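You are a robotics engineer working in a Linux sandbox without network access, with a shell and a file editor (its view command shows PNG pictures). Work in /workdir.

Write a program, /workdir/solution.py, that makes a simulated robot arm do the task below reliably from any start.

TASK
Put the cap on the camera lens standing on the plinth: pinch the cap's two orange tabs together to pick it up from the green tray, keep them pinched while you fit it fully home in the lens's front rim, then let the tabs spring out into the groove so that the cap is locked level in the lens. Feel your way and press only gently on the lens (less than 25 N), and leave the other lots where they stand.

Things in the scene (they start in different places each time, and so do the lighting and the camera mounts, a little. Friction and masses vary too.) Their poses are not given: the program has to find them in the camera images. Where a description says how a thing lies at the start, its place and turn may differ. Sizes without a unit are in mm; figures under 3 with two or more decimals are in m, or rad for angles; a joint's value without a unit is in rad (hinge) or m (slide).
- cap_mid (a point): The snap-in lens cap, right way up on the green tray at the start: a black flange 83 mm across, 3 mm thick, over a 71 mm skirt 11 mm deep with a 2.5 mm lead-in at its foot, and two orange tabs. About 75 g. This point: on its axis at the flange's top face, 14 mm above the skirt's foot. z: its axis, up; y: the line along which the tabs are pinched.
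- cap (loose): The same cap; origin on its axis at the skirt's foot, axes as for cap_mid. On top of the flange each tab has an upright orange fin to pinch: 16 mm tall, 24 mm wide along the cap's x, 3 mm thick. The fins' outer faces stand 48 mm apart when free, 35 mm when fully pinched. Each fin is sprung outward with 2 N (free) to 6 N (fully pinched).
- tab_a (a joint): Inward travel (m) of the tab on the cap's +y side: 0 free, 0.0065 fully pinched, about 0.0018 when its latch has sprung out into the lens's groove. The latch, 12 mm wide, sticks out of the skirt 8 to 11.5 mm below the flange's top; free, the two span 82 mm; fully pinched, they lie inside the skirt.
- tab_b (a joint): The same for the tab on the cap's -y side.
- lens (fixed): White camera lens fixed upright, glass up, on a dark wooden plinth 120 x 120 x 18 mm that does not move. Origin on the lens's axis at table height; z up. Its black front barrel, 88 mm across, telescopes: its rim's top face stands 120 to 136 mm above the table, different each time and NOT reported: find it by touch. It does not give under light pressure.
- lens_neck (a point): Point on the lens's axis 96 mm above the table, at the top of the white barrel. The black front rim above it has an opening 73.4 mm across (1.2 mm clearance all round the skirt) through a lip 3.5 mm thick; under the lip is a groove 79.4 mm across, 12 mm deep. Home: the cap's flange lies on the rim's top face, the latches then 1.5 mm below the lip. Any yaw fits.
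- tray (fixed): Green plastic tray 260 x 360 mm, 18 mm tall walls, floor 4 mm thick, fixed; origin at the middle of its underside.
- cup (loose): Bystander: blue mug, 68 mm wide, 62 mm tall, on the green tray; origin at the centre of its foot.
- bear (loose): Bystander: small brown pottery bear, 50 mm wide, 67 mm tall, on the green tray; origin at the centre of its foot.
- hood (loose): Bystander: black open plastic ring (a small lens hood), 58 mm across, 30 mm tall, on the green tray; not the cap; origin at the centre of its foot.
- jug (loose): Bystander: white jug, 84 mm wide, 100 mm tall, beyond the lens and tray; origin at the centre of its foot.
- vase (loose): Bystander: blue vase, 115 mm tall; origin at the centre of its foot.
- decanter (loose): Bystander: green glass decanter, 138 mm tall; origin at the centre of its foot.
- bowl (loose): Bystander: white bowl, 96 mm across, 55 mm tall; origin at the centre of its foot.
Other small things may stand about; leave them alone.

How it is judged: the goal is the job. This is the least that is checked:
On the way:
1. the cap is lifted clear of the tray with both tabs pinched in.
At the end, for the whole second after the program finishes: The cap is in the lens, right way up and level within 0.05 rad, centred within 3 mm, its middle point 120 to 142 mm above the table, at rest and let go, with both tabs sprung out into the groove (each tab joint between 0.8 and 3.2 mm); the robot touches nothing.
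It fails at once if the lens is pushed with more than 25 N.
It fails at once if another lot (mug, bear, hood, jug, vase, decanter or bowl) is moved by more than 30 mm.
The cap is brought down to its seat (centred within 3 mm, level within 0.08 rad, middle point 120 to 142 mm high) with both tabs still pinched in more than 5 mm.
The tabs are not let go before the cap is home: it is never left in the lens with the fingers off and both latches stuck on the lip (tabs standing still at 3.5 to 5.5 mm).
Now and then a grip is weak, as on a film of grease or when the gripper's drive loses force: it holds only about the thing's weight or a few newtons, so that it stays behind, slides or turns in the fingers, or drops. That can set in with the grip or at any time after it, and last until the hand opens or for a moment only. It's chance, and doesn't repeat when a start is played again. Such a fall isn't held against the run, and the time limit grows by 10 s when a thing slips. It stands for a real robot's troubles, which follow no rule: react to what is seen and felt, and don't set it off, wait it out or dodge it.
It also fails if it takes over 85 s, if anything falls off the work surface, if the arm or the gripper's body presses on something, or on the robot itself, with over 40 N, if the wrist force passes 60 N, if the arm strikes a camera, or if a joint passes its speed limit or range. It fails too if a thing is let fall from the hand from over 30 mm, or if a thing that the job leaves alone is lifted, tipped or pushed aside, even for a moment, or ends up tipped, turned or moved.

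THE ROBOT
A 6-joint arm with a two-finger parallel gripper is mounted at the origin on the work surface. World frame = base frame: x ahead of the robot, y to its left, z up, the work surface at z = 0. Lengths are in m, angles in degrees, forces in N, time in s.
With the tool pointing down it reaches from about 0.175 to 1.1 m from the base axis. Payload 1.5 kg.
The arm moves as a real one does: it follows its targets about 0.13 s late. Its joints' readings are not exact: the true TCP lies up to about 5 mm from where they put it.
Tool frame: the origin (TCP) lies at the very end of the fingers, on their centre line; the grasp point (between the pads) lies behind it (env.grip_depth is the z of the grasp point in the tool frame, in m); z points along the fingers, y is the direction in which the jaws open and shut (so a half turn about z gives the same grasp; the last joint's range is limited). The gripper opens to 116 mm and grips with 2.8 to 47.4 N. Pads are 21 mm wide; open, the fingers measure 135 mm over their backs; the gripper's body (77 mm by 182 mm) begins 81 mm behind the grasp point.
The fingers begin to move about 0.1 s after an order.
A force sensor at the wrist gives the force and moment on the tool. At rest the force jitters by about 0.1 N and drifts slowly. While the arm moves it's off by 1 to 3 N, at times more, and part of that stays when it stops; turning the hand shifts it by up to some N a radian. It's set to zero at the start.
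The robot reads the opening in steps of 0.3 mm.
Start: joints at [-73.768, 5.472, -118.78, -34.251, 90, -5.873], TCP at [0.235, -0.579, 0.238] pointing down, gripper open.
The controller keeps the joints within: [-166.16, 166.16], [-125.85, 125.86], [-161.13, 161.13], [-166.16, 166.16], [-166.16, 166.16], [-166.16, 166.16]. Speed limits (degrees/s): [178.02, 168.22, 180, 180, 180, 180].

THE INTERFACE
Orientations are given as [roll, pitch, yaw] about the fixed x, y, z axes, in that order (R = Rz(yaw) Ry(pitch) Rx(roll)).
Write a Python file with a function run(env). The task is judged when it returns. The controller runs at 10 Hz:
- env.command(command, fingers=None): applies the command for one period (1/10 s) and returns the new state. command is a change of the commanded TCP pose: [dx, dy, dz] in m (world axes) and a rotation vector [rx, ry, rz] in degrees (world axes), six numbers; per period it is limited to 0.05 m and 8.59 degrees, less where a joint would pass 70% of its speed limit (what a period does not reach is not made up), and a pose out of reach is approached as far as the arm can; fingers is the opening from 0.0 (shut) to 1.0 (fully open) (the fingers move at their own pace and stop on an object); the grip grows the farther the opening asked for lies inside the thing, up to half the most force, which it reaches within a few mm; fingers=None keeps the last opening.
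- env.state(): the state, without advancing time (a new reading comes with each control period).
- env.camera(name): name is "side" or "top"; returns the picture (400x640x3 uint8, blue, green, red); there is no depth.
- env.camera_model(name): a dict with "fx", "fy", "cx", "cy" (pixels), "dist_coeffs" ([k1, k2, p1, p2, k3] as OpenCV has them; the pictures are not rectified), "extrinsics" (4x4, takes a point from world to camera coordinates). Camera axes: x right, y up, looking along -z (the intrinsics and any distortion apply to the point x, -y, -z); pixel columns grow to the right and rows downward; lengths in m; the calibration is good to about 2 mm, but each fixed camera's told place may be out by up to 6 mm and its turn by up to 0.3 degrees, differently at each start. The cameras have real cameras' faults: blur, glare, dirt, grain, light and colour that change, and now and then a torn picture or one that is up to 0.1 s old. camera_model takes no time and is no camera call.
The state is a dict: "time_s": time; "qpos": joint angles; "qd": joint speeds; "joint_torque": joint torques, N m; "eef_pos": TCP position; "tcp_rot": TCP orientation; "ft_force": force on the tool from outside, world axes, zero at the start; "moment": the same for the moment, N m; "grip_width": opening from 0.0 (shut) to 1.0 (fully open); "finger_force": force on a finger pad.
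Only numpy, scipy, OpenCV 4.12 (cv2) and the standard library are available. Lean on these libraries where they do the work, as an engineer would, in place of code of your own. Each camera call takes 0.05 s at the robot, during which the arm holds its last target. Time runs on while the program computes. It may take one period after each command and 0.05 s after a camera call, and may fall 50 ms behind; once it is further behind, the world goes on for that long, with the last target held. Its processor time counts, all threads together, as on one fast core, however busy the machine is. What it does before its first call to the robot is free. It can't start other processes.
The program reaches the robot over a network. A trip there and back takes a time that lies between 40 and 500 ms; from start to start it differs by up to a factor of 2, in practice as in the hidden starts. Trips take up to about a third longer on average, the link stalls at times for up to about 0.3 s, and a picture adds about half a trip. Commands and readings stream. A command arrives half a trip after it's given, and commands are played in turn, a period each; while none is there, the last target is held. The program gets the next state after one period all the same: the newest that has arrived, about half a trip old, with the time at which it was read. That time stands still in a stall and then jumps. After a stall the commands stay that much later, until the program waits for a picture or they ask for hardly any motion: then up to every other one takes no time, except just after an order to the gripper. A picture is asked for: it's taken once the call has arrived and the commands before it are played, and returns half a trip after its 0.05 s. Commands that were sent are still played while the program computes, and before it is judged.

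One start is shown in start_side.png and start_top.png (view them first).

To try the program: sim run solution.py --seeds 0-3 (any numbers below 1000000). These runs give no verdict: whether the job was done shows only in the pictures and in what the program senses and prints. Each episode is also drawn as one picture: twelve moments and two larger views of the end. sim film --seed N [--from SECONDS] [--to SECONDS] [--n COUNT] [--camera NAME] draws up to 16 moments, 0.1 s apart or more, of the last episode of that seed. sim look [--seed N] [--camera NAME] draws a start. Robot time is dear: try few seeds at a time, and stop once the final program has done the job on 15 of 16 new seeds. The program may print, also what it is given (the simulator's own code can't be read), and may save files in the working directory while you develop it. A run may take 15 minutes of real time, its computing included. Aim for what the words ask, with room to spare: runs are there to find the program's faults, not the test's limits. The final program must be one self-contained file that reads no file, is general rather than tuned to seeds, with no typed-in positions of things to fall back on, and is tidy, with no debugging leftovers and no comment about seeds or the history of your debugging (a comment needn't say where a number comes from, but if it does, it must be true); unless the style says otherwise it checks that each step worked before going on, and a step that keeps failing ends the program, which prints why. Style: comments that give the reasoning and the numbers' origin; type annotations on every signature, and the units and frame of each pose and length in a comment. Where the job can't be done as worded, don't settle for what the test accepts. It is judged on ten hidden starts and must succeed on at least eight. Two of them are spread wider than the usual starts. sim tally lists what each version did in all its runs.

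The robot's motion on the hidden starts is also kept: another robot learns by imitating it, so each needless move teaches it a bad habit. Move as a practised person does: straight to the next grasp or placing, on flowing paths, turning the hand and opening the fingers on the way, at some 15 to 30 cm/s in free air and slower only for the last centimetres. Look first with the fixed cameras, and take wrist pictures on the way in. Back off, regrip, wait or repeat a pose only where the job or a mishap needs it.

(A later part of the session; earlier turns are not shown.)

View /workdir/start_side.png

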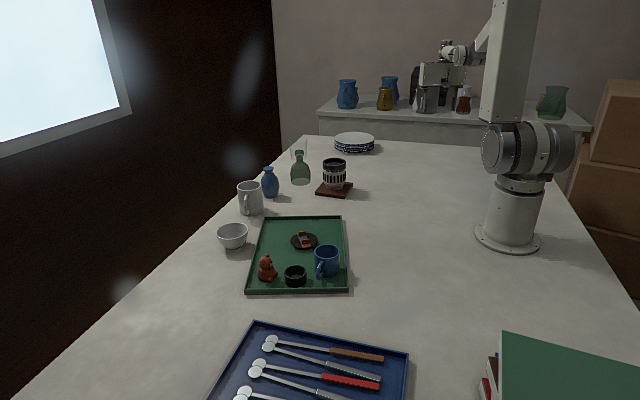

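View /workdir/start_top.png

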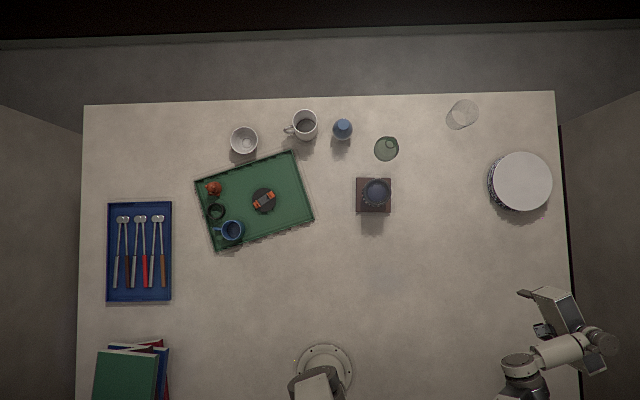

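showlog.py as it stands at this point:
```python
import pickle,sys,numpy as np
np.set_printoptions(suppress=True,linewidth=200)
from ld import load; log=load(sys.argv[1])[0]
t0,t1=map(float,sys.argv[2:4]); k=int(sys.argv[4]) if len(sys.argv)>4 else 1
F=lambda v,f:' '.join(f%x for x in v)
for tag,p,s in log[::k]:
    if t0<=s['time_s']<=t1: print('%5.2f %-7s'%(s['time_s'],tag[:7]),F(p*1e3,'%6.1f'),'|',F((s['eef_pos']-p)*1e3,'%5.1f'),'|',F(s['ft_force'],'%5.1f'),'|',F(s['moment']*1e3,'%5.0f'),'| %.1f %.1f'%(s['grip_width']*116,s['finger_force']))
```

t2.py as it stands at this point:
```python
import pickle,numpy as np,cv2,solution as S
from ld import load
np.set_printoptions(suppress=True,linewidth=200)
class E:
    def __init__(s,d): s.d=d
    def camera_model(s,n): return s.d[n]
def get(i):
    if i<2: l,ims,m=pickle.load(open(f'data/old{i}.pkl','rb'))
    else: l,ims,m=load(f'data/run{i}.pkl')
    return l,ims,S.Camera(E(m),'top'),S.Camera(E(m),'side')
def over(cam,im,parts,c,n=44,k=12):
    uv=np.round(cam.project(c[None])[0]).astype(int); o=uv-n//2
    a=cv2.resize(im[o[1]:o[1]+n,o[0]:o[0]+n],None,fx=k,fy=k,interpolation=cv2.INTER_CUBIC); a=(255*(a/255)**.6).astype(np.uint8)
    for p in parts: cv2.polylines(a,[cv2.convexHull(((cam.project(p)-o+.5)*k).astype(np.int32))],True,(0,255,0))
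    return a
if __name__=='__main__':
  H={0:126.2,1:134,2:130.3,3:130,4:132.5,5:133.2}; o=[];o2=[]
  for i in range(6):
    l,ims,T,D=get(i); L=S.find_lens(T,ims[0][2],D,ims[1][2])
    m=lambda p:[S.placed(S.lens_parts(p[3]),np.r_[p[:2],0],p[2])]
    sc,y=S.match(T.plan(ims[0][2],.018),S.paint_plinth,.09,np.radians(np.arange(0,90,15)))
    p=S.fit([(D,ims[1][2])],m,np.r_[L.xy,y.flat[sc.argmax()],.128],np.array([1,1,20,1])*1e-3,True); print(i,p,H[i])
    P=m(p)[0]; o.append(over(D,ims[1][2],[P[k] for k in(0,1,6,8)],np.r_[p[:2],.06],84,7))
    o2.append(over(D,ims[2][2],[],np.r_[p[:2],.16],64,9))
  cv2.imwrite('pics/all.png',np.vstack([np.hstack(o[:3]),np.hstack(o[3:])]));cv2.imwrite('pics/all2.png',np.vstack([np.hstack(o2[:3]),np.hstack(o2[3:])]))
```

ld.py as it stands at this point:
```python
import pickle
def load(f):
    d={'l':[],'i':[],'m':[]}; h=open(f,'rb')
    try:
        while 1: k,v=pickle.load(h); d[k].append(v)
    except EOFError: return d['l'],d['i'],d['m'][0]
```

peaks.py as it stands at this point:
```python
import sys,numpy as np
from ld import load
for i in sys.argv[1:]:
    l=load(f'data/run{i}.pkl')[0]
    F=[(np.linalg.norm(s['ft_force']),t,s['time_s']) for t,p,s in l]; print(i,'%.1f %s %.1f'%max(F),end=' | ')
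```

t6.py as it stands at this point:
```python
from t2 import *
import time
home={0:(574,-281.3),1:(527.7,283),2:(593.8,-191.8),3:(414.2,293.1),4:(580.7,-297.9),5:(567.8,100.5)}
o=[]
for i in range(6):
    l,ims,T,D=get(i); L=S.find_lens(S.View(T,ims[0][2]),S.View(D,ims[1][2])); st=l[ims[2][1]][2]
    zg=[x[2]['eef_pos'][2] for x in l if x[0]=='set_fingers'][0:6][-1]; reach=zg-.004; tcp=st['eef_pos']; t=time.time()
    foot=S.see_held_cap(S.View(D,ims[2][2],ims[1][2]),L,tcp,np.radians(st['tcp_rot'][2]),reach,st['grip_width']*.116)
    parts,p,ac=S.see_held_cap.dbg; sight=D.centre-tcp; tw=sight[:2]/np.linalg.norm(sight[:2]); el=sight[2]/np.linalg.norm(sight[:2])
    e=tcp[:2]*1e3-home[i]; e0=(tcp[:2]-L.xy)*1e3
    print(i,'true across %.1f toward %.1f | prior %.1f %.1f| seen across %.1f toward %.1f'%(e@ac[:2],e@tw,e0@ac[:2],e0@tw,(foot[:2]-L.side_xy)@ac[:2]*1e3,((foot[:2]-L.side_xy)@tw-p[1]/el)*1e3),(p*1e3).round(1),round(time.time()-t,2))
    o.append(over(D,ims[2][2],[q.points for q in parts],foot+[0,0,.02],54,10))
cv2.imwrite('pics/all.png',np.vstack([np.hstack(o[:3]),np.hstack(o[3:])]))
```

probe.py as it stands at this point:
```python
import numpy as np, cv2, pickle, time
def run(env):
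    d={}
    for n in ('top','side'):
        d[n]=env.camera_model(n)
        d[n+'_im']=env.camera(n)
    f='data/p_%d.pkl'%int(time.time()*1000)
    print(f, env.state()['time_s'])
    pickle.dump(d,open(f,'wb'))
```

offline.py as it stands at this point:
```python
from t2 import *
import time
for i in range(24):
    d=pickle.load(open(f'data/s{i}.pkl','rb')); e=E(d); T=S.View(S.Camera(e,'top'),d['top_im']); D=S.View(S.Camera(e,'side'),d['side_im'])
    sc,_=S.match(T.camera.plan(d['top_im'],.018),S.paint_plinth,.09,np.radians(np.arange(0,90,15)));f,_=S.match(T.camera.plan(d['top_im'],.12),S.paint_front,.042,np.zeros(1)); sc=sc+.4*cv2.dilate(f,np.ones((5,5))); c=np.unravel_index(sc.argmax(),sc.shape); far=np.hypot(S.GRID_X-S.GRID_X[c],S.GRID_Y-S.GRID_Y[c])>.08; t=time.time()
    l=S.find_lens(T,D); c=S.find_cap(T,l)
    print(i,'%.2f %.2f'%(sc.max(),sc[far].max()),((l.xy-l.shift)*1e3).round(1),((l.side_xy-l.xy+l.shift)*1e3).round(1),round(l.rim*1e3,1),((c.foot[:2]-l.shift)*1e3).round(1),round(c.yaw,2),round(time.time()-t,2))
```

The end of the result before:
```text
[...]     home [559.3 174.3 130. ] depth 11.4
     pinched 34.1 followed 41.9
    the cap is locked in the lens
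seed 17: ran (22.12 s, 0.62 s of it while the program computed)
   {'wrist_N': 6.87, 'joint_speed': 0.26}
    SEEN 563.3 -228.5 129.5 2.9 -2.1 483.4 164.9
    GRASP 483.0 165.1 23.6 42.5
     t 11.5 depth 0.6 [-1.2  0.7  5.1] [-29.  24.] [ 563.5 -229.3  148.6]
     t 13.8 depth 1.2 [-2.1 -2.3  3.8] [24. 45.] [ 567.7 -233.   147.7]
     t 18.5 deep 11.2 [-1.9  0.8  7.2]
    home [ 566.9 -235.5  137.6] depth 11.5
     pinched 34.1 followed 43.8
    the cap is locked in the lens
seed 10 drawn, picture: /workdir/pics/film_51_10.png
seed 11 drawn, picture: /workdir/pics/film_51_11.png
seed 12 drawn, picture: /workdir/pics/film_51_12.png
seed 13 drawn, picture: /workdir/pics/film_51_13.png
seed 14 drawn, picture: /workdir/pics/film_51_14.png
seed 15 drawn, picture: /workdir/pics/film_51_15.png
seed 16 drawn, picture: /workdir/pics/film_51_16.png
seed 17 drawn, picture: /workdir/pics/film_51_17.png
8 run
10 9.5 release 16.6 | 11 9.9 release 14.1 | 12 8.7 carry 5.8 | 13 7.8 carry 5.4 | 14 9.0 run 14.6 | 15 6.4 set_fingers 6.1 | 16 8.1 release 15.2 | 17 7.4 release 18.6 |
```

```bash
cd /workdir; for s in 14 16; do python3 showlog.py data/run$s.pkl 0 85 | grep -B6 -A16 -m1 release; echo; done
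cat > ends.py <<'E'
from t2 import *
import sys
o=[]
for i in sys.argv[1:]:
    l,ims,m=load(f'data/run{i}.pkl'); D=S.Camera(E(m),'side'); p=l[-1][2]['eef_pos']
    a=over(D,ims[-1][2],[],np.r_[p[:2],.135],56,7); cv2.putText(a,i,(5,25),0,1,(0,255,255),2); o.append(a)
while len(o)%4: o.append(o[0]*0)
cv2.imwrite('pics/all.png',np.vstack([np.hstack(o[k:k+4]) for k in range(0,len(o),4)]))
E
python3 ends.py $(seq 10 17) 5 6 7 8
```

View /workdir/pics/all.png

```text
14.16 descend  588.2  200.1  131.5 |   0.1  -0.3   1.6 |  -1.4   1.4   0.1 |   292   352    -8 | 33.8 23.7
14.26 descend  588.2  200.1  131.2 |   0.1  -0.3   1.6 |  -1.6   1.6   0.0 |   280   356    -4 | 33.8 23.7
14.36 descend  588.2  200.1  130.9 |   0.1  -0.4   1.6 |  -2.3   1.6   1.3 |   329   557    -8 | 33.8 23.7
14.46 run      588.2  200.1  132.6 |   0.2  -0.3  -0.1 |  -3.7   1.4   3.5 |   336   896    -2 | 34.1 23.7
14.56 run      588.2  200.1  132.6 |   0.4  -0.3  -0.2 |  -6.1   1.1   6.6 |   299  1408   -30 | 34.1 23.7
14.66 run      588.2  200.1  132.6 |   0.4  -0.3  -0.2 |  -5.6   1.3   6.6 |   310  1388   -33 | 34.1 23.7
14.76 release  588.2  200.1  132.6 |   0.4  -0.3  -0.2 |  -5.9   1.1   6.8 |   300  1393   -29 | 34.1 23.7
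14.86 release  588.2  200.1  132.6 |   0.4  -0.3  -0.2 |  -5.8   1.2   6.5 |   310  1393   -26 | 34.1 23.7
14.96 release  588.2  200.1  132.6 |   0.4  -0.3  -0.2 |  -6.0   1.1   6.5 |   310  1388   -37 | 34.1 23.7
15.06 release  588.2  200.1  132.6 |   0.4  -0.5  -0.2 |  -0.3   0.7   0.8 |   224    96    -4 | 35.7 5.6
15.15 release  588.2  200.1  132.6 |   0.5  -0.6  -0.2 |   0.1   0.9   0.8 |   243    68   -11 | 37.2 5.1
15.26 release  588.2  200.1  132.6 |   0.4  -0.6  -0.2 |  -0.2   0.9   0.8 |   244    74    10 | 39.4 4.6
15.36 release  588.2  200.1  132.6 |   0.4  -0.6  -0.2 |  -0.1   1.0   0.6 |   221    84     4 | 41.0 4.0
15.46 release  588.2  200.1  132.6 |   0.4  -0.5  -0.2 |  -2.7   3.0   1.6 |   599   593   -15 | 42.9 1.8
15.56 release  588.2  200.1  132.6 |   0.3  -0.5  -0.3 |  -1.8   2.9   2.7 |   670   405   -21 | 44.8 1.6
15.65 release  588.2  200.1  132.6 |   0.1  -0.6  -0.4 |  -1.5   2.8   2.3 |   547   356   -15 | 46.3 1.3
15.76 release  588.2  200.1  132.6 |  -0.1  -0.9  -0.4 |  -0.1   0.5  -0.1 |     2    12     0 | 48.2 0.0
15.86 release  588.2  200.1  132.6 |  -0.0  -0.9   0.1 |  -0.0   0.3  -0.0 |    12     7    -2 | 49.4 0.0
15.95 do_job   588.2  200.1  135.0 |   0.0  -0.9  -2.0 |  -0.2   0.4  -0.1 |     3    10     5 | 50.1 0.0
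16.06 do_job   588.2  200.1  142.2 |   0.0  -0.9  -9.1 |  -0.4   0.3  -0.0 |     9     5     1 | 50.1 0.0
16.16 do_job   588.2  200.1  154.2 |  -0.5  -1.0 -20.5 |  -0.2   0.3  -0.3 |     8    -3     9 | 53.5 0.0
16.26 do_job   588.2  200.1  171.0 |  -1.9  -1.3 -34.4 |  -0.4   0.1  -0.4 |    20     1     6 | 60.7 0.0
16.36 do_job   588.2  200.1  183.0 |  -4.0  -1.8 -39.2 |  -0.3   0.6  -1.2 |    13    31     7 | 62.0 0.0

14.63 descend  558.6  174.5  128.8 |   0.1  -0.3   1.8 |   0.6   1.1  -0.4 |   241  -146    -0 | 33.8 23.7
14.74 descend  558.6  174.5  128.5 |   0.1  -0.3   1.8 |   0.8   1.2  -0.1 |   229  -140    -1 | 33.8 23.7
14.83 descend  558.6  174.5  128.2 |   0.2  -0.3   1.8 |  -0.5   0.3   1.8 |   143    94    17 | 33.8 23.7
14.94 run      558.6  174.5  130.1 |   0.4  -0.3  -0.0 |  -1.8  -0.3   4.7 |    25   435    -1 | 34.1 23.7
15.04 run      558.6  174.5  130.1 |   0.6  -0.2  -0.1 |  -2.3  -0.4   6.8 |   -32   614     6 | 34.1 23.7
15.13 run      558.6  174.5  130.1 |   0.7  -0.2  -0.1 |  -2.6  -0.4   7.5 |   -37   654     6 | 34.1 23.7
15.24 release  558.6  174.5  130.1 |   0.7  -0.2  -0.1 |  -2.7  -0.6   7.6 |   -32   657     8 | 34.1 23.7
15.33 release  558.6  174.5  130.1 |   0.7  -0.2  -0.1 |  -2.5  -0.6   7.7 |   -29   654     5 | 34.1 23.7
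15.44 release  558.6  174.5  130.1 |   0.7  -0.2  -0.1 |  -2.6  -0.5   7.5 |   -41   656    -1 | 34.1 23.7
15.54 release  558.6  174.5  130.1 |   0.6  -0.2  -0.2 |   0.1   0.0   1.8 |    78    15   -14 | 34.7 6.2
15.64 release  558.6  174.5  130.1 |   0.6  -0.2  -0.2 |  -0.1   0.2   1.1 |    73    61    -8 | 36.6 5.3
15.74 release  558.6  174.5  130.1 |   0.6  -0.2  -0.2 |  -0.1   0.1   1.2 |    70    64    -3 | 38.5 4.8
15.84 release  558.6  174.5  130.1 |   0.5  -0.3  -0.3 |   0.1   0.2   4.0 |    73    12    -0 | 40.1 4.3
15.94 release  558.6  174.5  130.1 |   0.4  -0.3  -0.3 |   0.1   0.2   5.8 |    83   -61     0 | 41.9 3.8
16.04 release  558.6  174.5  130.1 |   0.4  -0.3  -0.3 |   2.7   0.9   3.3 |   190  -654     2 | 43.8 1.9
16.14 release  558.6  174.5  130.1 |   0.3  -0.3  -0.3 |   2.8   0.5   2.3 |   182  -649    -2 | 45.4 1.5
16.24 release  558.6  174.5  130.1 |  -0.2  -0.4  -0.2 |   0.8   0.5   1.1 |    98  -177     7 | 47.3 0.4
16.34 release  558.6  174.5  130.1 |  -0.7  -0.5  -0.3 |  -0.0  -0.1   0.0 |     4     1    -2 | 48.8 0.0
16.44 do_job   558.6  174.5  132.5 |  -0.6  -0.5  -2.5 |   0.2  -0.1   0.1 |     5    -0     1 | 49.8 0.0
16.54 do_job   558.6  174.5  139.7 |  -0.6  -0.5  -9.5 |  -0.3  -0.1  -0.1 |     9     1     3 | 50.1 0.0
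16.64 do_job   558.6  174.5  151.7 |  -0.6  -0.5 -21.1 |   0.1  -0.0  -0.1 |    -0    -1     6 | 50.4 0.0
16.74 do_job   558.6  174.5  168.5 |  -1.6  -0.7 -36.2 |  -0.0  -0.1  -0.3 |    15     7     9 | 59.1 0.0
16.84 do_job   558.6  174.5  180.5 |  -3.8  -1.1 -43.1 |  -0.2  -0.5  -0.2 |     7     6    -5 | 61.7 0.0

Traceback (most recent call last):
  File "/workdir/ends.py", line 6, in <module>
    a=over(D,ims[-1][2],[],np.r_[p[:2],.135],56,7); cv2.putText(a,i,(5,25),0,1,(0,255,255),2); o.append(a)
             ~~~^^^^
IndexError: list index out of range
```

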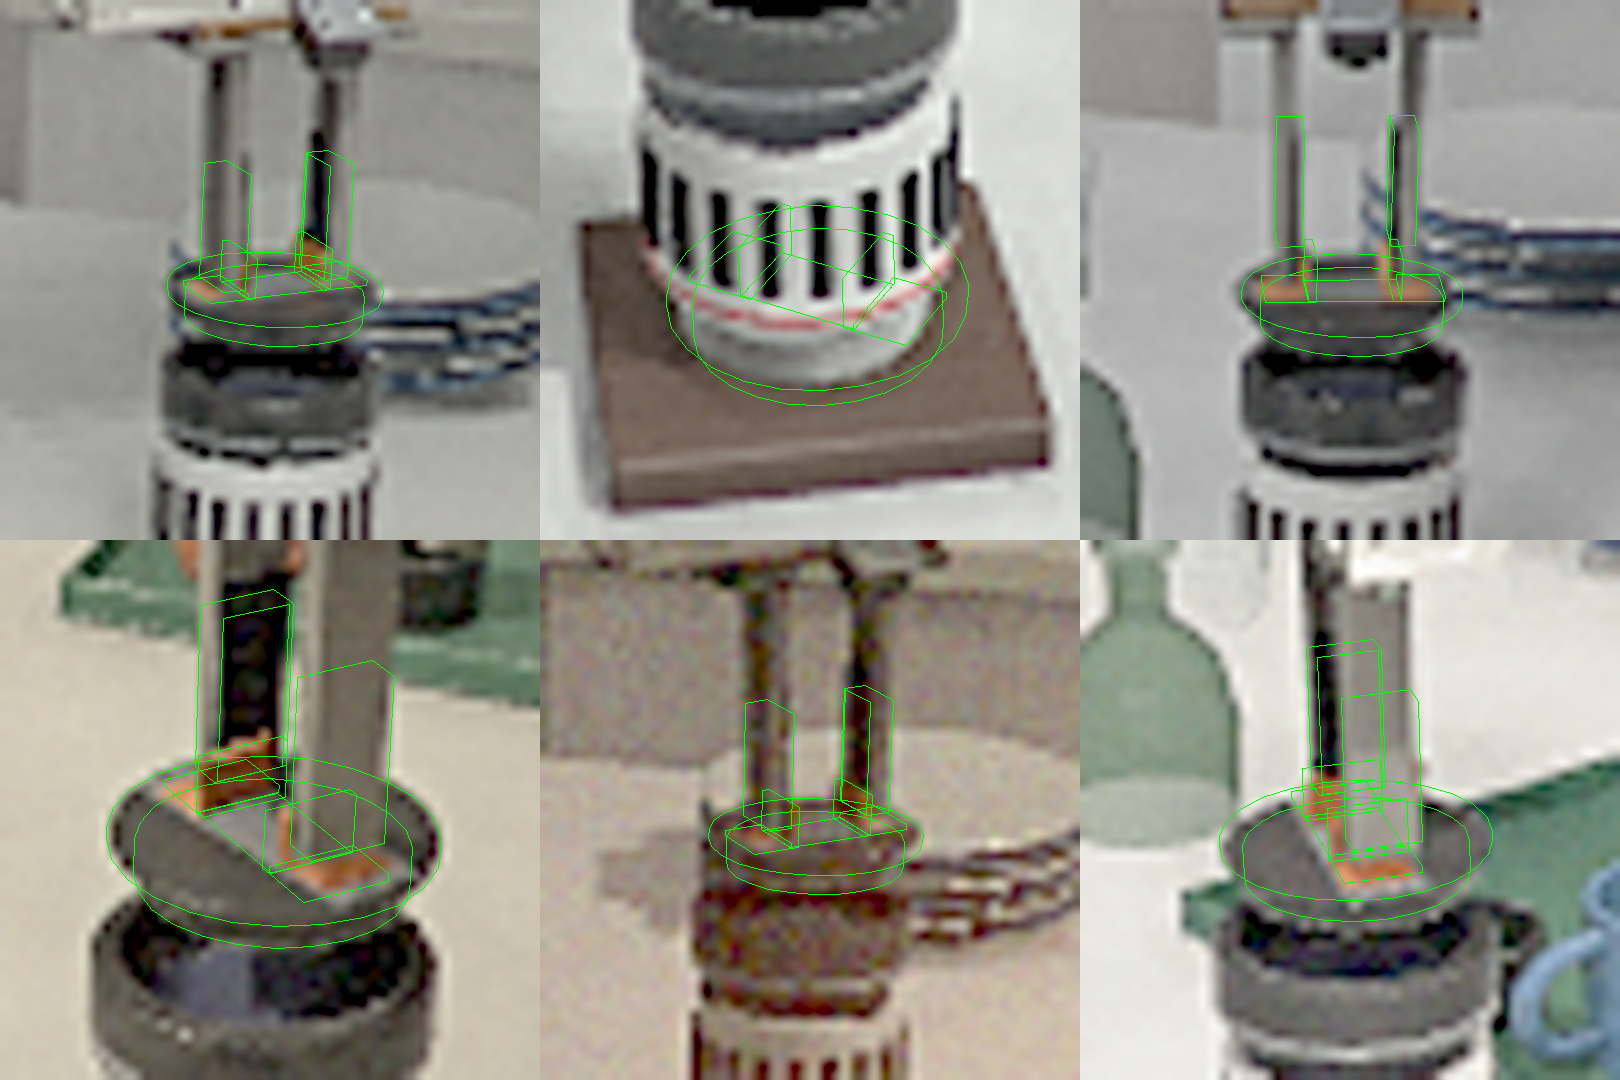

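```bash
cd /workdir; python3 -c "
from ld import load
for i in range(2,18):
  l,im,m=load(f'data/run{i}.pkl'); print(i,len(l),len(im))"; python3 ends.py $(seq 10 17) 4 5 6 8
```

View /workdir/pics/all.png

```text
2 208 5
3 200 5
4 198 3
5 136 3
6 194 3
7 331 0
8 169 3
9 175 3
10 170 3
11 147 3
12 140 3
13 163 3
14 155 3
15 166 3
16 159 3
17 193 3
```

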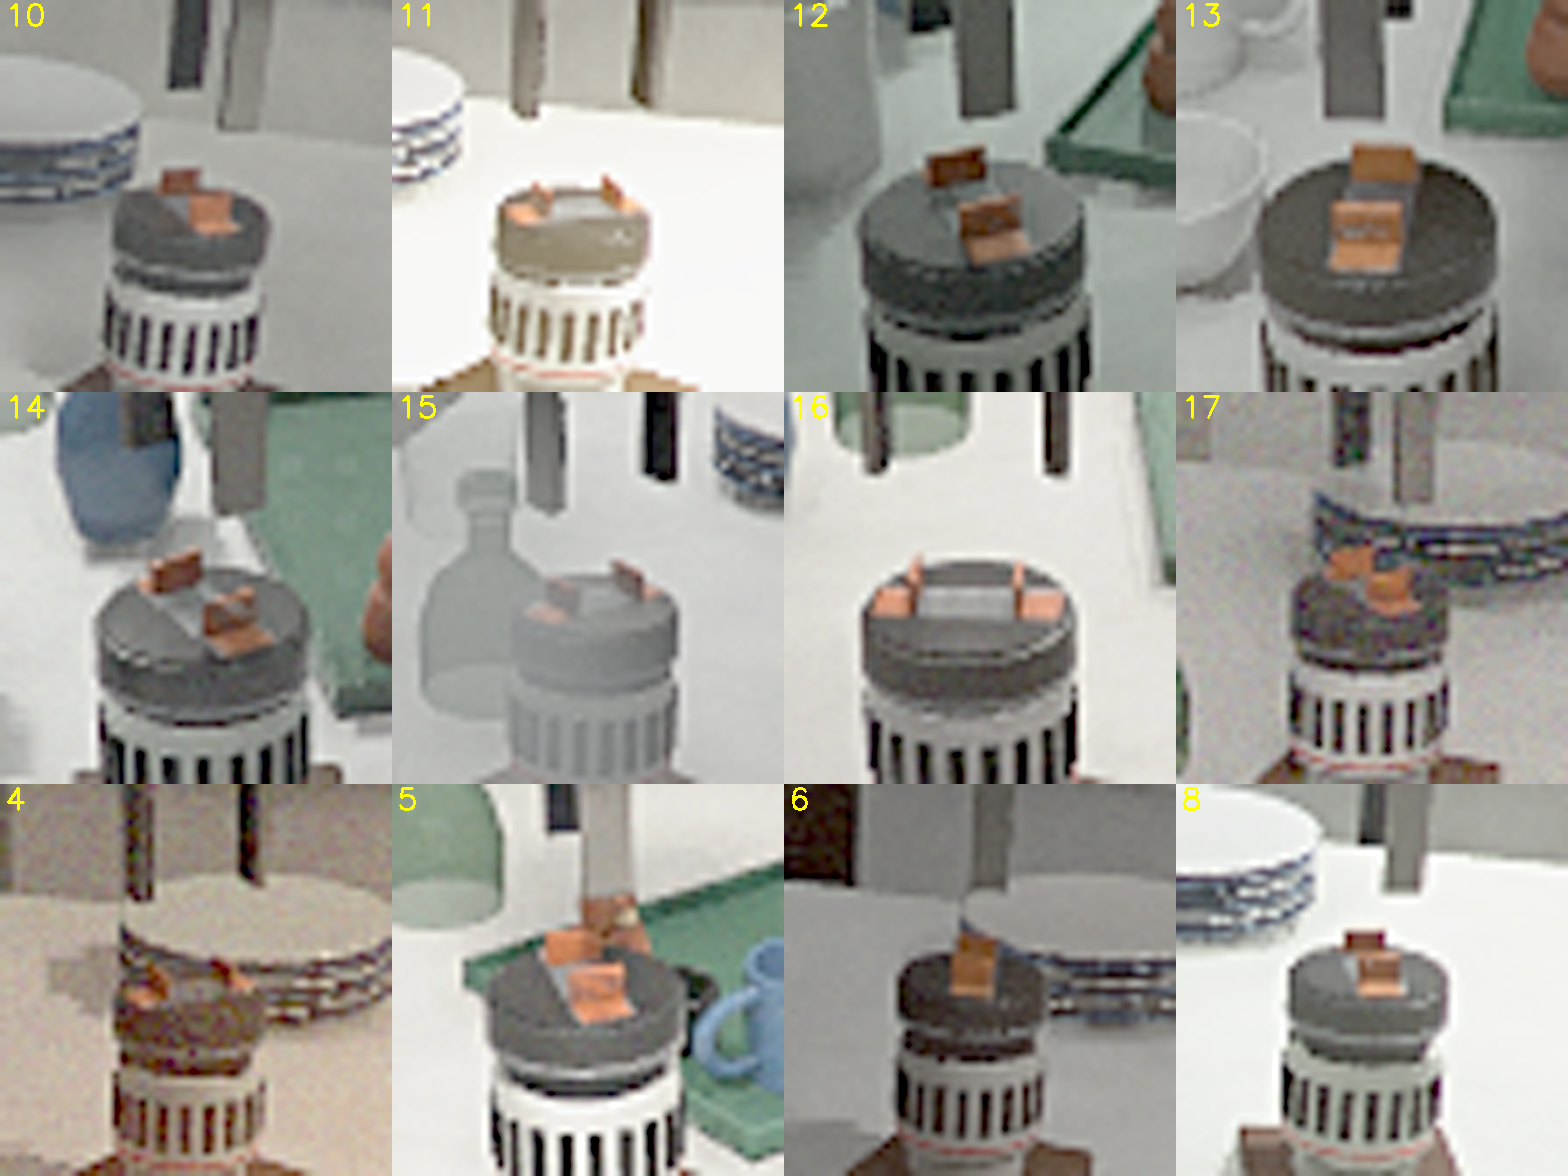

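```bash
cd /workdir; cat > reg.py <<'E'
import numpy as np
np.set_printoptions(suppress=True,precision=2,linewidth=160)
# lens aim, shift, grasp, yaw, home
D=np.array([
[573.4,-278.4,-2.8,1,510.2,107.9,-48.4,574,-281.3],[521.6,279.2,1.3,-1.1,507.7,-311,-100.4,527.7,283],[598.3,-189.7,1.2,1.4,478.2,133.7,-69.3,593.8,-191.8],[416.4,289.5,0,.3,450.7,-347.9,54.7,414.2,293.1],
[575.9,-293.5,2.9,2.2,562.1,217.6,-47.6,581.4,-298.7],[567.6,100.4,.8,.7,479.9,-223.1,32.5,568.5,100.8],[607.8,-294.4,-.8,-.8,445.3,272.2,13.7,603.8,-294.5],[568.8,204.5,3.3,1.9,448.2,-200.2,-59.4,570.6,208.5],
[422.4,-238.2,-2.1,-2.2,524.1,162.9,19,420.9,-238.7],[575.4,287.5,-2.4,4,541.4,-321.8,-112.2,574.3,293.7],[430.1,-285.6,-.2,1.8,522.2,105.2,33.2,429.8,-292.3],[397,-294.6,6.1,-.3,431.3,56.2,-57.1,397.7,-296],
[592.4,298,1.2,.1,498.6,-130.6,40.5,593,297.7],[573.7,335.1,-2.3,-.7,588.2,-206.3,16.4,573.4,336.9],[583,200.9,3,-.3,556.7,-140,-128.2,588.6,199.9],[616.5,-81.2,-.3,.5,379.6,228,-33.2,619,-84.3],
[558.2,172.8,3.9,-.4,529.7,-324.3,-79.6,559.3,174.3],[563.3,-228.5,2.9,-2.1,483,165.1,42.5,566.9,-235.5]])
L,sh,C,y,Hm=D[:,:2],D[:,2:4],D[:,4:6],np.radians(D[:,6]),D[:,7:]
X=np.c_[np.cos(y),np.sin(y)];Y=np.c_[-X[:,1],X[:,0]];e=Hm-L; d=lambda a,b:(a*b).sum(1)
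print(d(e,X),d(e,Y),d(e,X).std(),d(e,Y).std(),sep='\n')
u=lambda P:P/np.linalg.norm(P,axis=1,keepdims=True); t=lambda P:np.c_[-P[:,1],P[:,0]]
F={'rad':u,'tan':lambda P:t(P)/500,'sy':lambda P:P*[0,1]/1000,'s':lambda P:(P-[500,0])/1000,'x':lambda P:P*0+[1,0],'y':lambda P:P*0+[0,1],'shift':lambda P:sh}
for names in(['rad'],['sy'],['s'],['rad','x'],['rad','tan'],['s','x','y'],['s','tan','x','y'],['s','shift'],['rad','x','shift']):
    A=np.array([np.r_[d(F[n](L)-F[n](C),X)/1.5,d(F[n](L),Y)/3] for n in names]).T; b=np.r_[d(e,X)/1.5,d(e,Y)/3]
    c=np.linalg.lstsq(A,b,rcond=None)[0]; r=b-A@c; n=len(e); print(names,c,np.sqrt(np.diag(np.linalg.inv(A.T@A)))*r.std(),'rms %.2f %.2f'%(np.sqrt((r[:n]**2).mean())*1.5,np.sqrt((r[n:]**2).mean())*3))
E
python3 reg.py
```

```text
[ 2.57 -4.84  0.37  1.67  7.55  0.97 -3.91 -2.53 -1.58 -5.32 -3.92  1.56  0.26  0.22 -2.68  3.79 -1.28 -2.07]
[-1.48  5.31 -4.95  3.88  0.56 -0.15  0.85  3.59  0.02 -3.36 -5.44 -0.17 -0.62  1.81  5.02 -1.23  1.35 -7.59]
3.1977816076218906
3.450229219007183
['rad'] [3.93] [0.62] rms 1.90 3.42
['sy'] [7.72] [1.18] rms 1.88 3.23
['s'] [7.34] [1.12] rms 1.92 3.18
['rad', 'x'] [ 4.55 -2.65] [0.66 1.21] rms 1.87 3.02
['rad', 'tan'] [ 3.93 -0.03] [0.64 0.57] rms 1.90 3.41
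['s', 'x', 'y'] [ 7.34  1.08 -0.7 ] [1.1  1.13 1.19] rms 1.92 3.03
['s', 'tan', 'x', 'y'] [ 7.34 -0.02  1.08 -0.67] [1.12 0.65 1.13 1.43] rms 1.92 3.03
['s', 'shift'] [7.32 0.57] [1.06 0.31] rms 1.92 2.84
['rad', 'x', 'shift'] [ 4.52 -3.55  0.53] [0.64 1.33 0.36] rms 1.87 2.80
```

```bash
cd /workdir; cat > probe.py <<'E'
import numpy as np, cv2, pickle, time
def run(env):
    d={}
    for n in ('top','side'):
        d[n]=env.camera_model(n)
        d[n+'_im']=env.camera(n)
    d['top2']=env.camera('top')
    f='data/p_%d.pkl'%int(time.time()*1000)
    print(f, env.state()['time_s'])
    pickle.dump(d,open(f,'wb'))
E
sim run probe.py --seeds 100-139 > probe.log; grep -E "^seed [0-9]+:|data/" probe.log | paste - - | awk '{print $2,$6,$7}' | tr -d : | while read s f t; do mv $f data/s$s.pkl; done
cat > offline.py <<'E'
from t2 import *
import time
o=[]
for i in range(100,140):
    d=pickle.load(open(f'data/s{i}.pkl','rb')); e=E(d); T=S.View(S.Camera(e,'top'),d['top_im']); D=S.View(S.Camera(e,'side'),d['side_im']); T2=S.View(T.camera,d['top2'])
    sc,_=S.match(T.camera.plan(d['top_im'],.018),S.paint_plinth,.09,np.radians(np.arange(0,90,15)));f,_=S.match(T.camera.plan(d['top_im'],.12),S.paint_front,.042,np.zeros(1)); sc=sc+.4*cv2.dilate(f,np.ones((5,5))); c=np.unravel_index(sc.argmax(),sc.shape); far=np.hypot(S.GRID_X-S.GRID_X[c],S.GRID_Y-S.GRID_Y[c])>.08
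    cs=S.match(T.camera.plan(d['top_im'],.02),S.paint_cap,.04,np.radians(np.arange(0,180,15)))[0].max()
    g=[cv2.GaussianBlur(x.astype(np.float32).mean(2),(0,0),1.5) for x in(d['top_im'],d['top2'])]; df=np.percentile(abs(g[0]/g[0].mean()-g[1]/g[1].mean()),99.5,axis=1).max()
    try:
        l=S.find_lens(T,D); c=S.find_cap(T,l); c2=S.find_cap(T2,l)
        print(i,'%.2f %.2f cap %.2f diff %.2f'%(sc.max(),sc[far].max(),cs,df),(l.xy*1e3).round(),(l.shift*1e3).round(1),round(l.rim*1e3,1),(c.foot[:2]*1e3).round(),((c2.foot-c.foot)[:2]*1e3).round(1),round(np.degrees((c2.yaw-c.yaw+1.5708)%np.pi-1.5708),1))
        xy,h=S.read_barrel(D,l.xy)
        a=over(D.camera,D.picture,[S.ring(.044,l.rim)+np.r_[xy,0]],np.r_[xy,.095],56,4); cv2.putText(a,str(i),(5,20),0,.6,(0,255,255),2); o.append(a)
    except S.StepFailed as x: print(i,x,sc.max(),cs); o.append(cv2.resize(D.picture,(224,224)))
cv2.imwrite('pics/all.png',np.vstack([np.hstack(o[k:k+8]) for k in range(0,40,8)]))
E
OMP_NUM_THREADS=1 python3 offline.py
```

View /workdir/pics/all.png

```text
100 1.03 0.60 cap 0.89 diff 0.06 [ 432. -170.] [2.1 2.1] 126.5 [539. 218.] [-0.  0.] -0.1
101 0.98 0.73 cap 0.84 diff 0.16 [497. 266.] [-0.5 -1.4] 121.5 [ 459. -262.] [-0.1  0.1] -0.1
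102 1.05 0.66 cap 0.85 diff 0.12 [ 506. -138.] [-2.4 -3.3] 123.5 [481. 198.] [ 0. -0.] -0.0
103 0.92 0.54 cap 0.83 diff 0.03 [507. 302.] [-2.  -1.8] 136.0 [ 559. -171.] [-0. -0.] 0.0
104 1.09 0.69 cap 0.90 diff 0.08 [ 509. -105.] [ 0.4 -1.3] 127.5 [468. 180.] [-0.  0.] -0.1
105 1.09 0.56 cap 0.83 diff 0.01 [602. -98.] [-4.6 -3. ] 123.5 [580. 142.] [0.1 0. ] -0.0
106 0.86 0.62 cap 0.85 diff 0.04 [613. 294.] [2.6 2.4] 131.5 [ 523. -207.] [-0.  0.] 0.0
107 1.08 0.55 cap 0.89 diff 0.06 [ 444. -201.] [0.5 1.1] 124.5 [420. 137.] [-0. -0.] 0.1
108 1.00 0.56 cap 0.79 diff 0.02 [ 618. -191.] [2.4 1.7] 130.5 [597. 254.] [ 0. -0.] -0.1
109 0.95 0.74 cap 0.89 diff 0.09 [563. 261.] [0.8 4.4] 123.5 [ 610. -307.] [0. 0.] 0.1
110 0.96 0.72 cap 0.73 diff 0.02 [518. 311.] [ 9.  -3.4] 135.5 [ 500. -259.] [ 0. -0.] 0.1
111 0.95 0.82 cap 0.84 diff 0.03 [ 551. -248.] [2.9 0.5] 133.0 [561.  59.] [0.1 0. ] 0.0
112 0.99 0.58 cap 0.83 diff 0.09 [ 484. -152.] [-2.1 -3.7] 136.0 [455. 203.] [-0.1 -0.2] 0.1
113 0.97 0.61 cap 0.93 diff 0.04 [ 519. -256.] [ 0.1 -0.7] 126.0 [425. 107.] [0. 0.] 0.1
114 1.01 0.69 cap 0.89 diff 0.02 [548. 202.] [3.9 1.7] 133.5 [ 495. -345.] [0. 0.] 0.0
115 0.78 0.56 cap 0.72 diff 0.16 [521. 217.] [ 1.5 -0.3] 128.5 [ 476. -131.] [0.2 0.2] 0.4
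116 0.91 0.64 cap 0.84 diff 0.03 [ 408. -254.] [-0.1 -1.4] 129.0 [480. 281.] [0.  0.1] 0.1
117 0.96 0.70 cap 0.78 diff 0.05 [ 498. -216.] [-0.6  0.4] 136.0 [468. 255.] [-0.   0.1] -0.1
118 0.93 0.63 cap 0.91 diff 0.07 [459. 273.] [ 1.  -0.4] 122.5 [ 568. -119.] [ 0.1 -0.1] 0.1
119 0.97 0.64 cap 0.89 diff 0.07 [ 423. -250.] [-1.2  1.9] 129.5 [485.  13.] [ 0. -0.] -0.1
120 0.92 0.57 cap 0.78 diff 0.13 [ 635. -217.] [2.3 1.6] 124.5 [538. 105.] [ 0.1 -0.1] -0.4
121 0.95 0.58 cap 0.88 diff 0.03 [ 508. -261.] [8.  2.6] 128.0 [521.  51.] [-0.1  0.1] -0.1
122 0.91 0.62 cap 0.86 diff 0.02 [ 456. -332.] [ 3.3 -2.7] 136.5 [552.  90.] [-0. -0.] 0.0
123 1.02 0.67 cap 0.78 diff 0.06 [464. 146.] [-1.7 -2.1] 129.5 [ 396. -430.] [-0.1 -0. ] 0.4
124 1.07 0.73 cap 0.92 diff 0.06 [611. 129.] [-8.1 -0.2] 134.0 [ 411. -168.] [ 0. -0.] -0.1
125 1.02 0.59 cap 0.85 diff 0.02 [507. -99.] [0.8 0.1] 136.0 [609. 201.] [0.  0.1] -0.1
126 1.08 0.73 cap 0.85 diff 0.01 [ 519. -161.] [ 1.  -0.7] 127.5 [491.  38.] [-0. -0.] 0.0
127 0.91 0.72 cap 0.85 diff 0.03 [ 497. -210.] [-1.  -2.2] 130.0 [403. 198.] [-0.   0.1] -0.3
128 0.99 0.60 cap 0.93 diff 0.37 [415. 265.] [0.2 2.2] 122.0 [ 601. -214.] [0.2 0. ] -0.1
129 0.83 0.74 cap 0.86 diff 0.67 [452. 336.] [ 0.5 -1.6] 133.0 [ 432. -228.] [0.2 0. ] -0.2
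130 0.98 0.64 cap 0.86 diff 0.02 [428. 185.] [-0.4 -0.7] 132.5 [ 450. -286.] [-0.  0.] -0.1
131 1.02 0.68 cap 0.92 diff 0.05 [ 421. -204.] [-1.  -0.4] 135.0 [469. 146.] [-0.  0.] 0.0
132 0.85 0.69 cap 0.92 diff 0.37 [608. 315.] [0.1 2. ] 128.0 [ 542. -106.] [-0.1 -0. ] 0.1
133 1.06 0.65 cap 0.88 diff 0.11 [ 537. -194.] [-4.7 -2.2] 125.0 [458.  73.] [ 0. -0.] 0.1
134 0.90 0.76 cap 0.74 diff 0.10 [388. 178.] [0.4 0.8] 122.5 [ 604. -234.] [ 0.1 -0.1] 0.0
135 0.98 0.59 cap 0.86 diff 0.02 [ 556. -281.] [-1.3  2.2] 131.0 [553. 194.] [ 0. -0.] 0.0
136 0.98 0.58 cap 0.89 diff 0.03 [ 524. -217.] [-4.1  0.5] 124.0 [509.  96.] [-0. -0.] 0.0
137 0.96 0.57 cap 0.86 diff 0.02 [ 419. -235.] [ 4.2 -2.5] 130.0 [450.  76.] [0.1 0. ] 0.1
138 1.01 0.63 cap 0.81 diff 0.05 [ 482. -178.] [0.2 0.2] 133.5 [503.  42.] [-0.1  0.1] 0.2
139 0.96 0.57 cap 0.87 diff 0.04 [ 564. -186.] [-1.5  0.4] 125.0 [535.  84.] [-0.2 -0.1] -0.1
```

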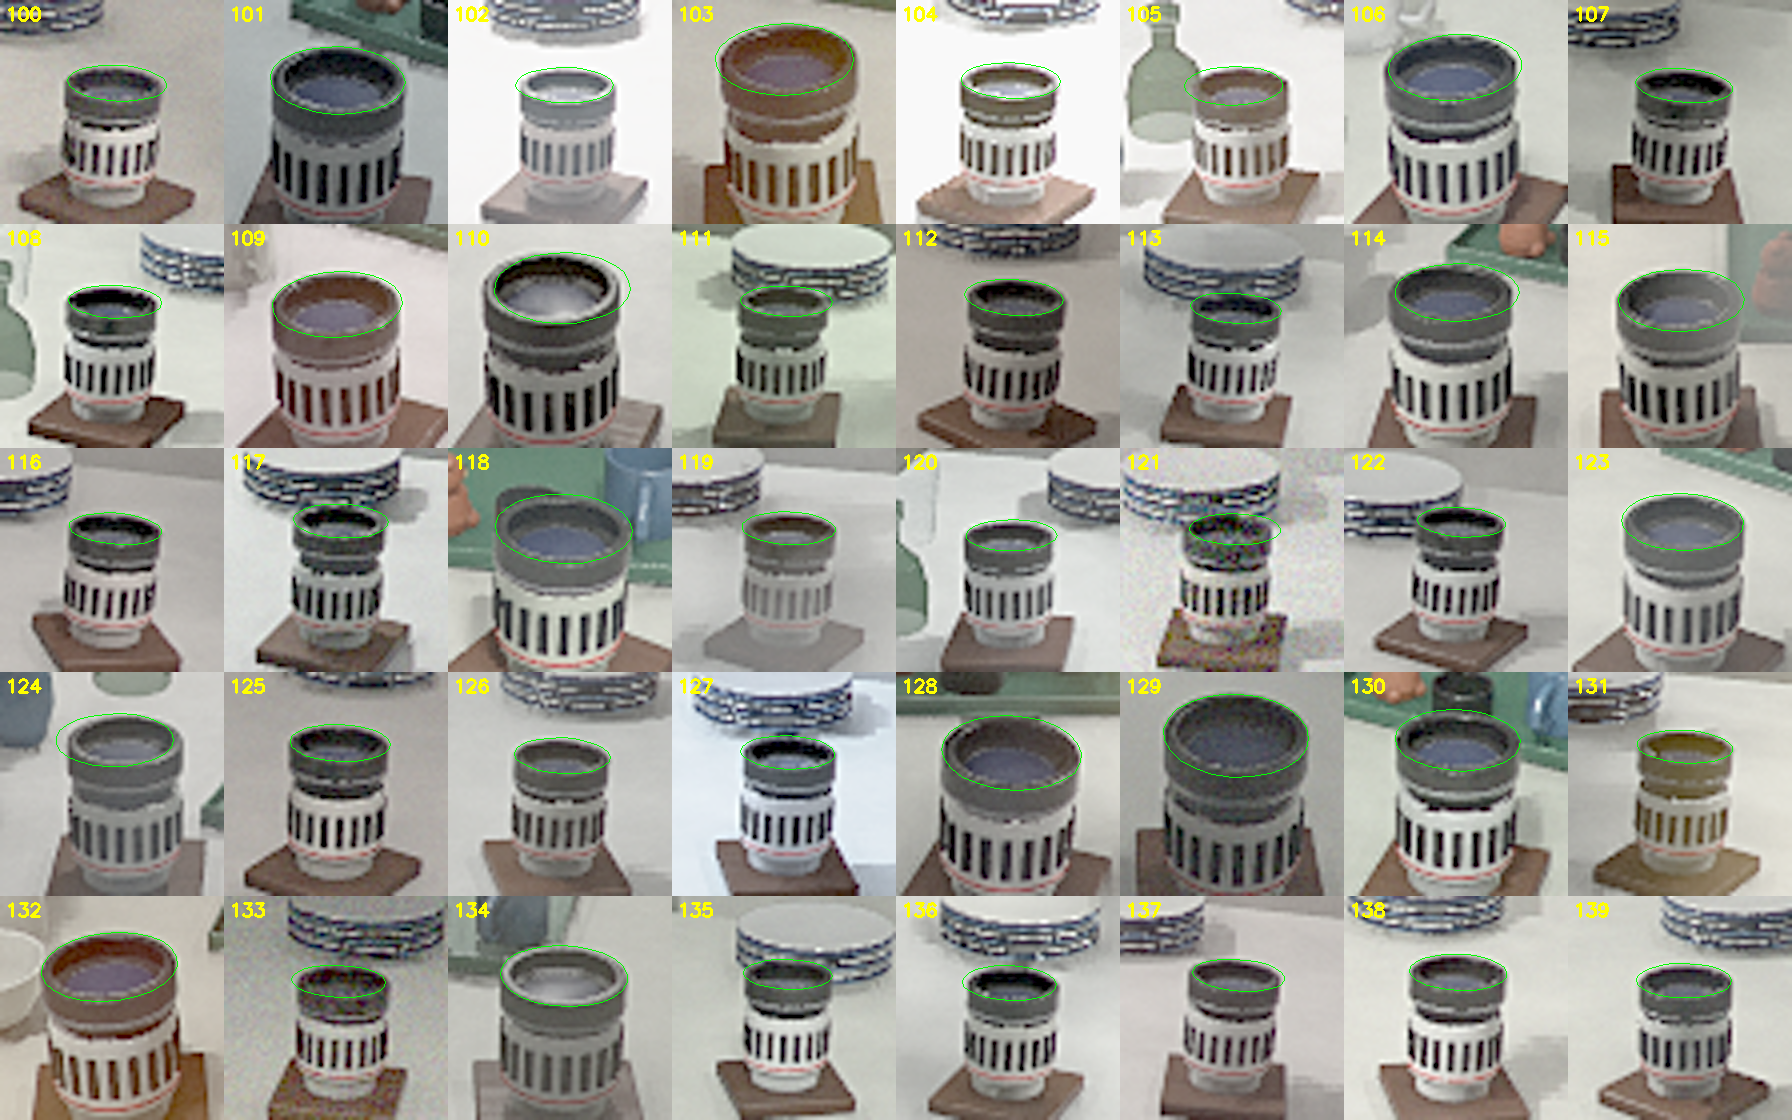

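```bash
cd /workdir; python3 -c "
from t2 import *
o=[]
for i in (110,115,134,129,128,132):
    d=pickle.load(open(f'data/s{i}.pkl','rb')); T=S.Camera(E(d),'top'); im=d['top_im'].copy()
    sc,_=S.match(T.plan(im,.018),S.paint_plinth,.09,np.radians(np.arange(0,90,15)));f,_=S.match(T.plan(im,.12),S.paint_front,.042,np.zeros(1)); sc=sc+.4*cv2.dilate(f,np.ones((5,5))); k=sc.argmax(); sc[np.hypot(S.GRID_X-S.GRID_X.flat[k],S.GRID_Y-S.GRID_Y.flat[k])<.08]=0;k=sc.argmax()
    cv2.circle(im,tuple(T.project(np.array([[S.GRID_X.flat[k],S.GRID_Y.flat[k],.018]]))[0].astype(int)),22,(0,255,255))
    o.append(cv2.resize(np.hstack([im[80:300,100:540],d['top2'][80:300,100:540]]),None,fx=1.6,fy=1.6)[:300])
cv2.imwrite('pics/all.png',np.vstack(o))"
```

View /workdir/pics/all.png

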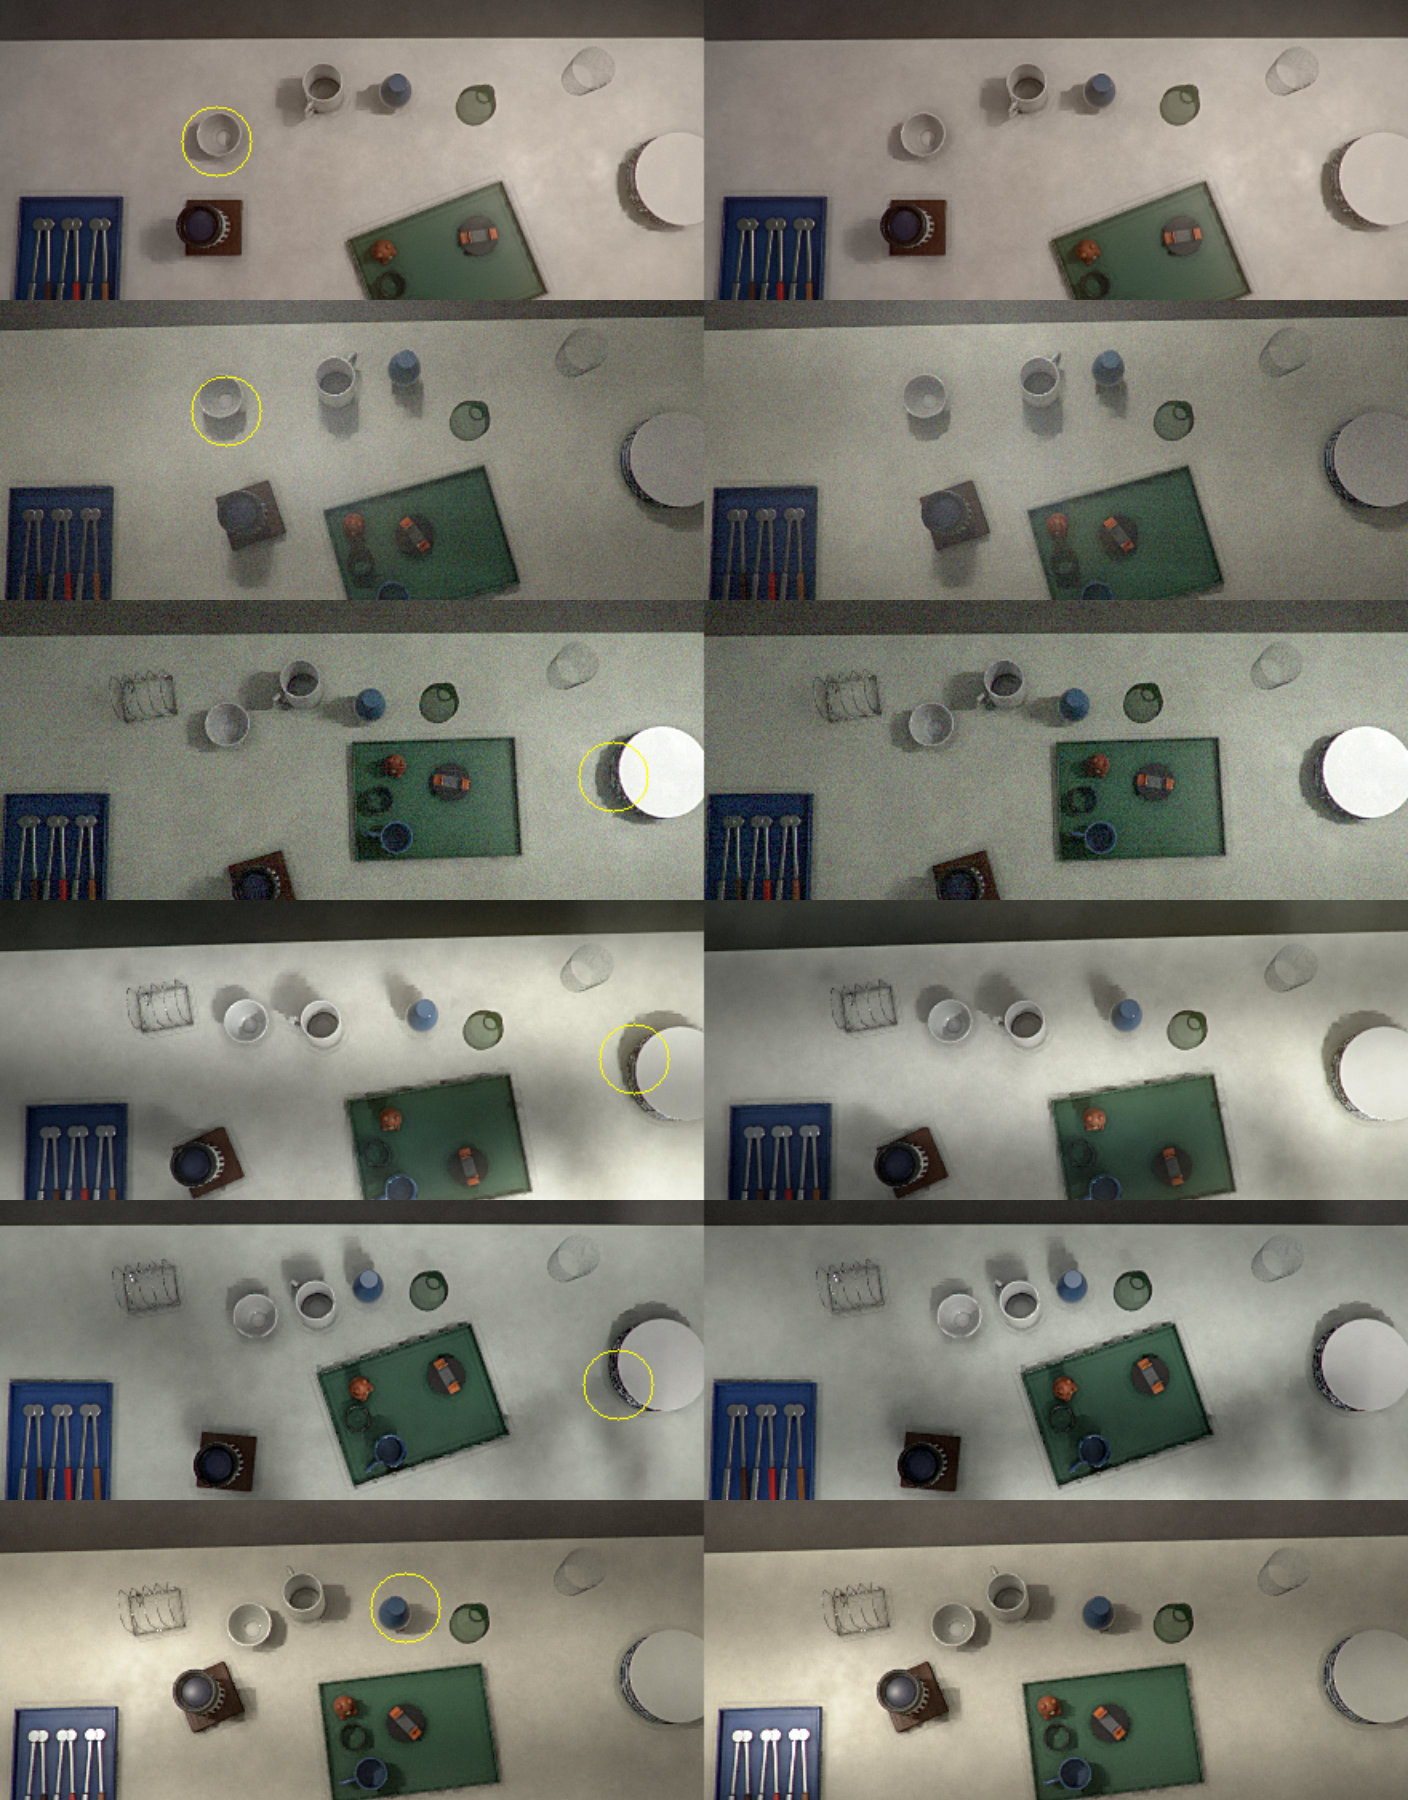

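```bash
cd /workdir; cat > t7.py <<'E'
from t2 import *
from scipy.ndimage import gaussian_filter1d
ids=list(range(24))+list(range(100,140)); P=[];R=[]
def ribs(view,xy):
    sight=view.camera.centre[:2]-xy; h=np.arange(.03,.15,.0005); a,z=np.meshgrid(np.arctan2(sight[1],sight[0])+np.linspace(-.8,.8,48),h)
    f=view.camera.sample(view.picture,np.stack([xy[0]+.043*np.cos(a),xy[1]+.043*np.sin(a),z],-1)).mean(-1)
    st=f-gaussian_filter1d(f,5,axis=1); pat=st[(h>.058)&(h<.082)].mean(0)
    w=np.exp(20j*a[0]); return abs(pat@w)*np.sqrt(2/48)/np.linalg.norm(pat),pat.std()
for i in ids:
    d=pickle.load(open(f'data/s{i}.pkl','rb')); e=E(d); T=S.View(S.Camera(e,'top'),d['top_im']); D=S.View(S.Camera(e,'side'),d['side_im'])
    P.append(T.camera.plan(T.picture,.0205)); l=S.find_lens(T,D)
    R.append((*ribs(D,l.xy),*max(ribs(D,l.xy+np.array(o)) for o in((.2,0),(.2,.1),(0,-.3),(.2,-.1),(-.1,.1)))))
print(np.min(R,0),np.max(R,0),np.sort(np.array(R)[:,0])[:5],np.sort(np.array(R)[:,2])[-5:])
for lo,hi,w,gr in((.021,.040,.012,85),(.020,.039,.012,85),(.020,.039,.013,70),(.019,.039,.012,70),(.020,.040,.013,60)):
    def paint(u,v):
        b=np.full((*u.shape,3),40.);b[(abs(u)<w)&(abs(v)<hi)]=50,75,145;b[(abs(u)<w)&(abs(v)<lo)]=gr;return b
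    r=[]
    for p in P:
        sc,_=S.match(p,paint,.040,np.radians(np.arange(0,180,12)));k=sc.argmax();r.append((sc.max(),sc[np.hypot(S.GRID_X-S.GRID_X.flat[k],S.GRID_Y-S.GRID_Y.flat[k])>.06].max()))
    r=np.array(r);print(lo,hi,w,gr,np.sort(r[:,0])[:3],r[:,1].max(),(r[:,0]-r[:,1]).min())
E
OMP_NUM_THREADS=1 python3 t7.py
```

```text
[0.81350625 9.60646725 0.27245933 0.28487515] [ 0.99343261 87.32707214  0.71206312 26.29171753] [0.81350625 0.81752171 0.83930323 0.86876284 0.87298925] [0.59126952 0.64664459 0.66386255 0.70764378 0.71206312]
0.021 0.04 0.012 85 [0.73513925 0.76637757 0.7940569 ] 0.6304567 0.170811
0.02 0.039 0.012 85 [0.73456186 0.7720751  0.7985679 ] 0.60049486 0.17974895
0.02 0.039 0.013 70 [0.7435998  0.76983774 0.78934604] 0.62659276 0.1779468
0.019 0.039 0.012 70 [0.7340083  0.76782626 0.7930431 ] 0.61657226 0.19783229
0.02 0.04 0.013 60 [0.7450544 0.7604878 0.7797659] 0.639769 0.1656788
```

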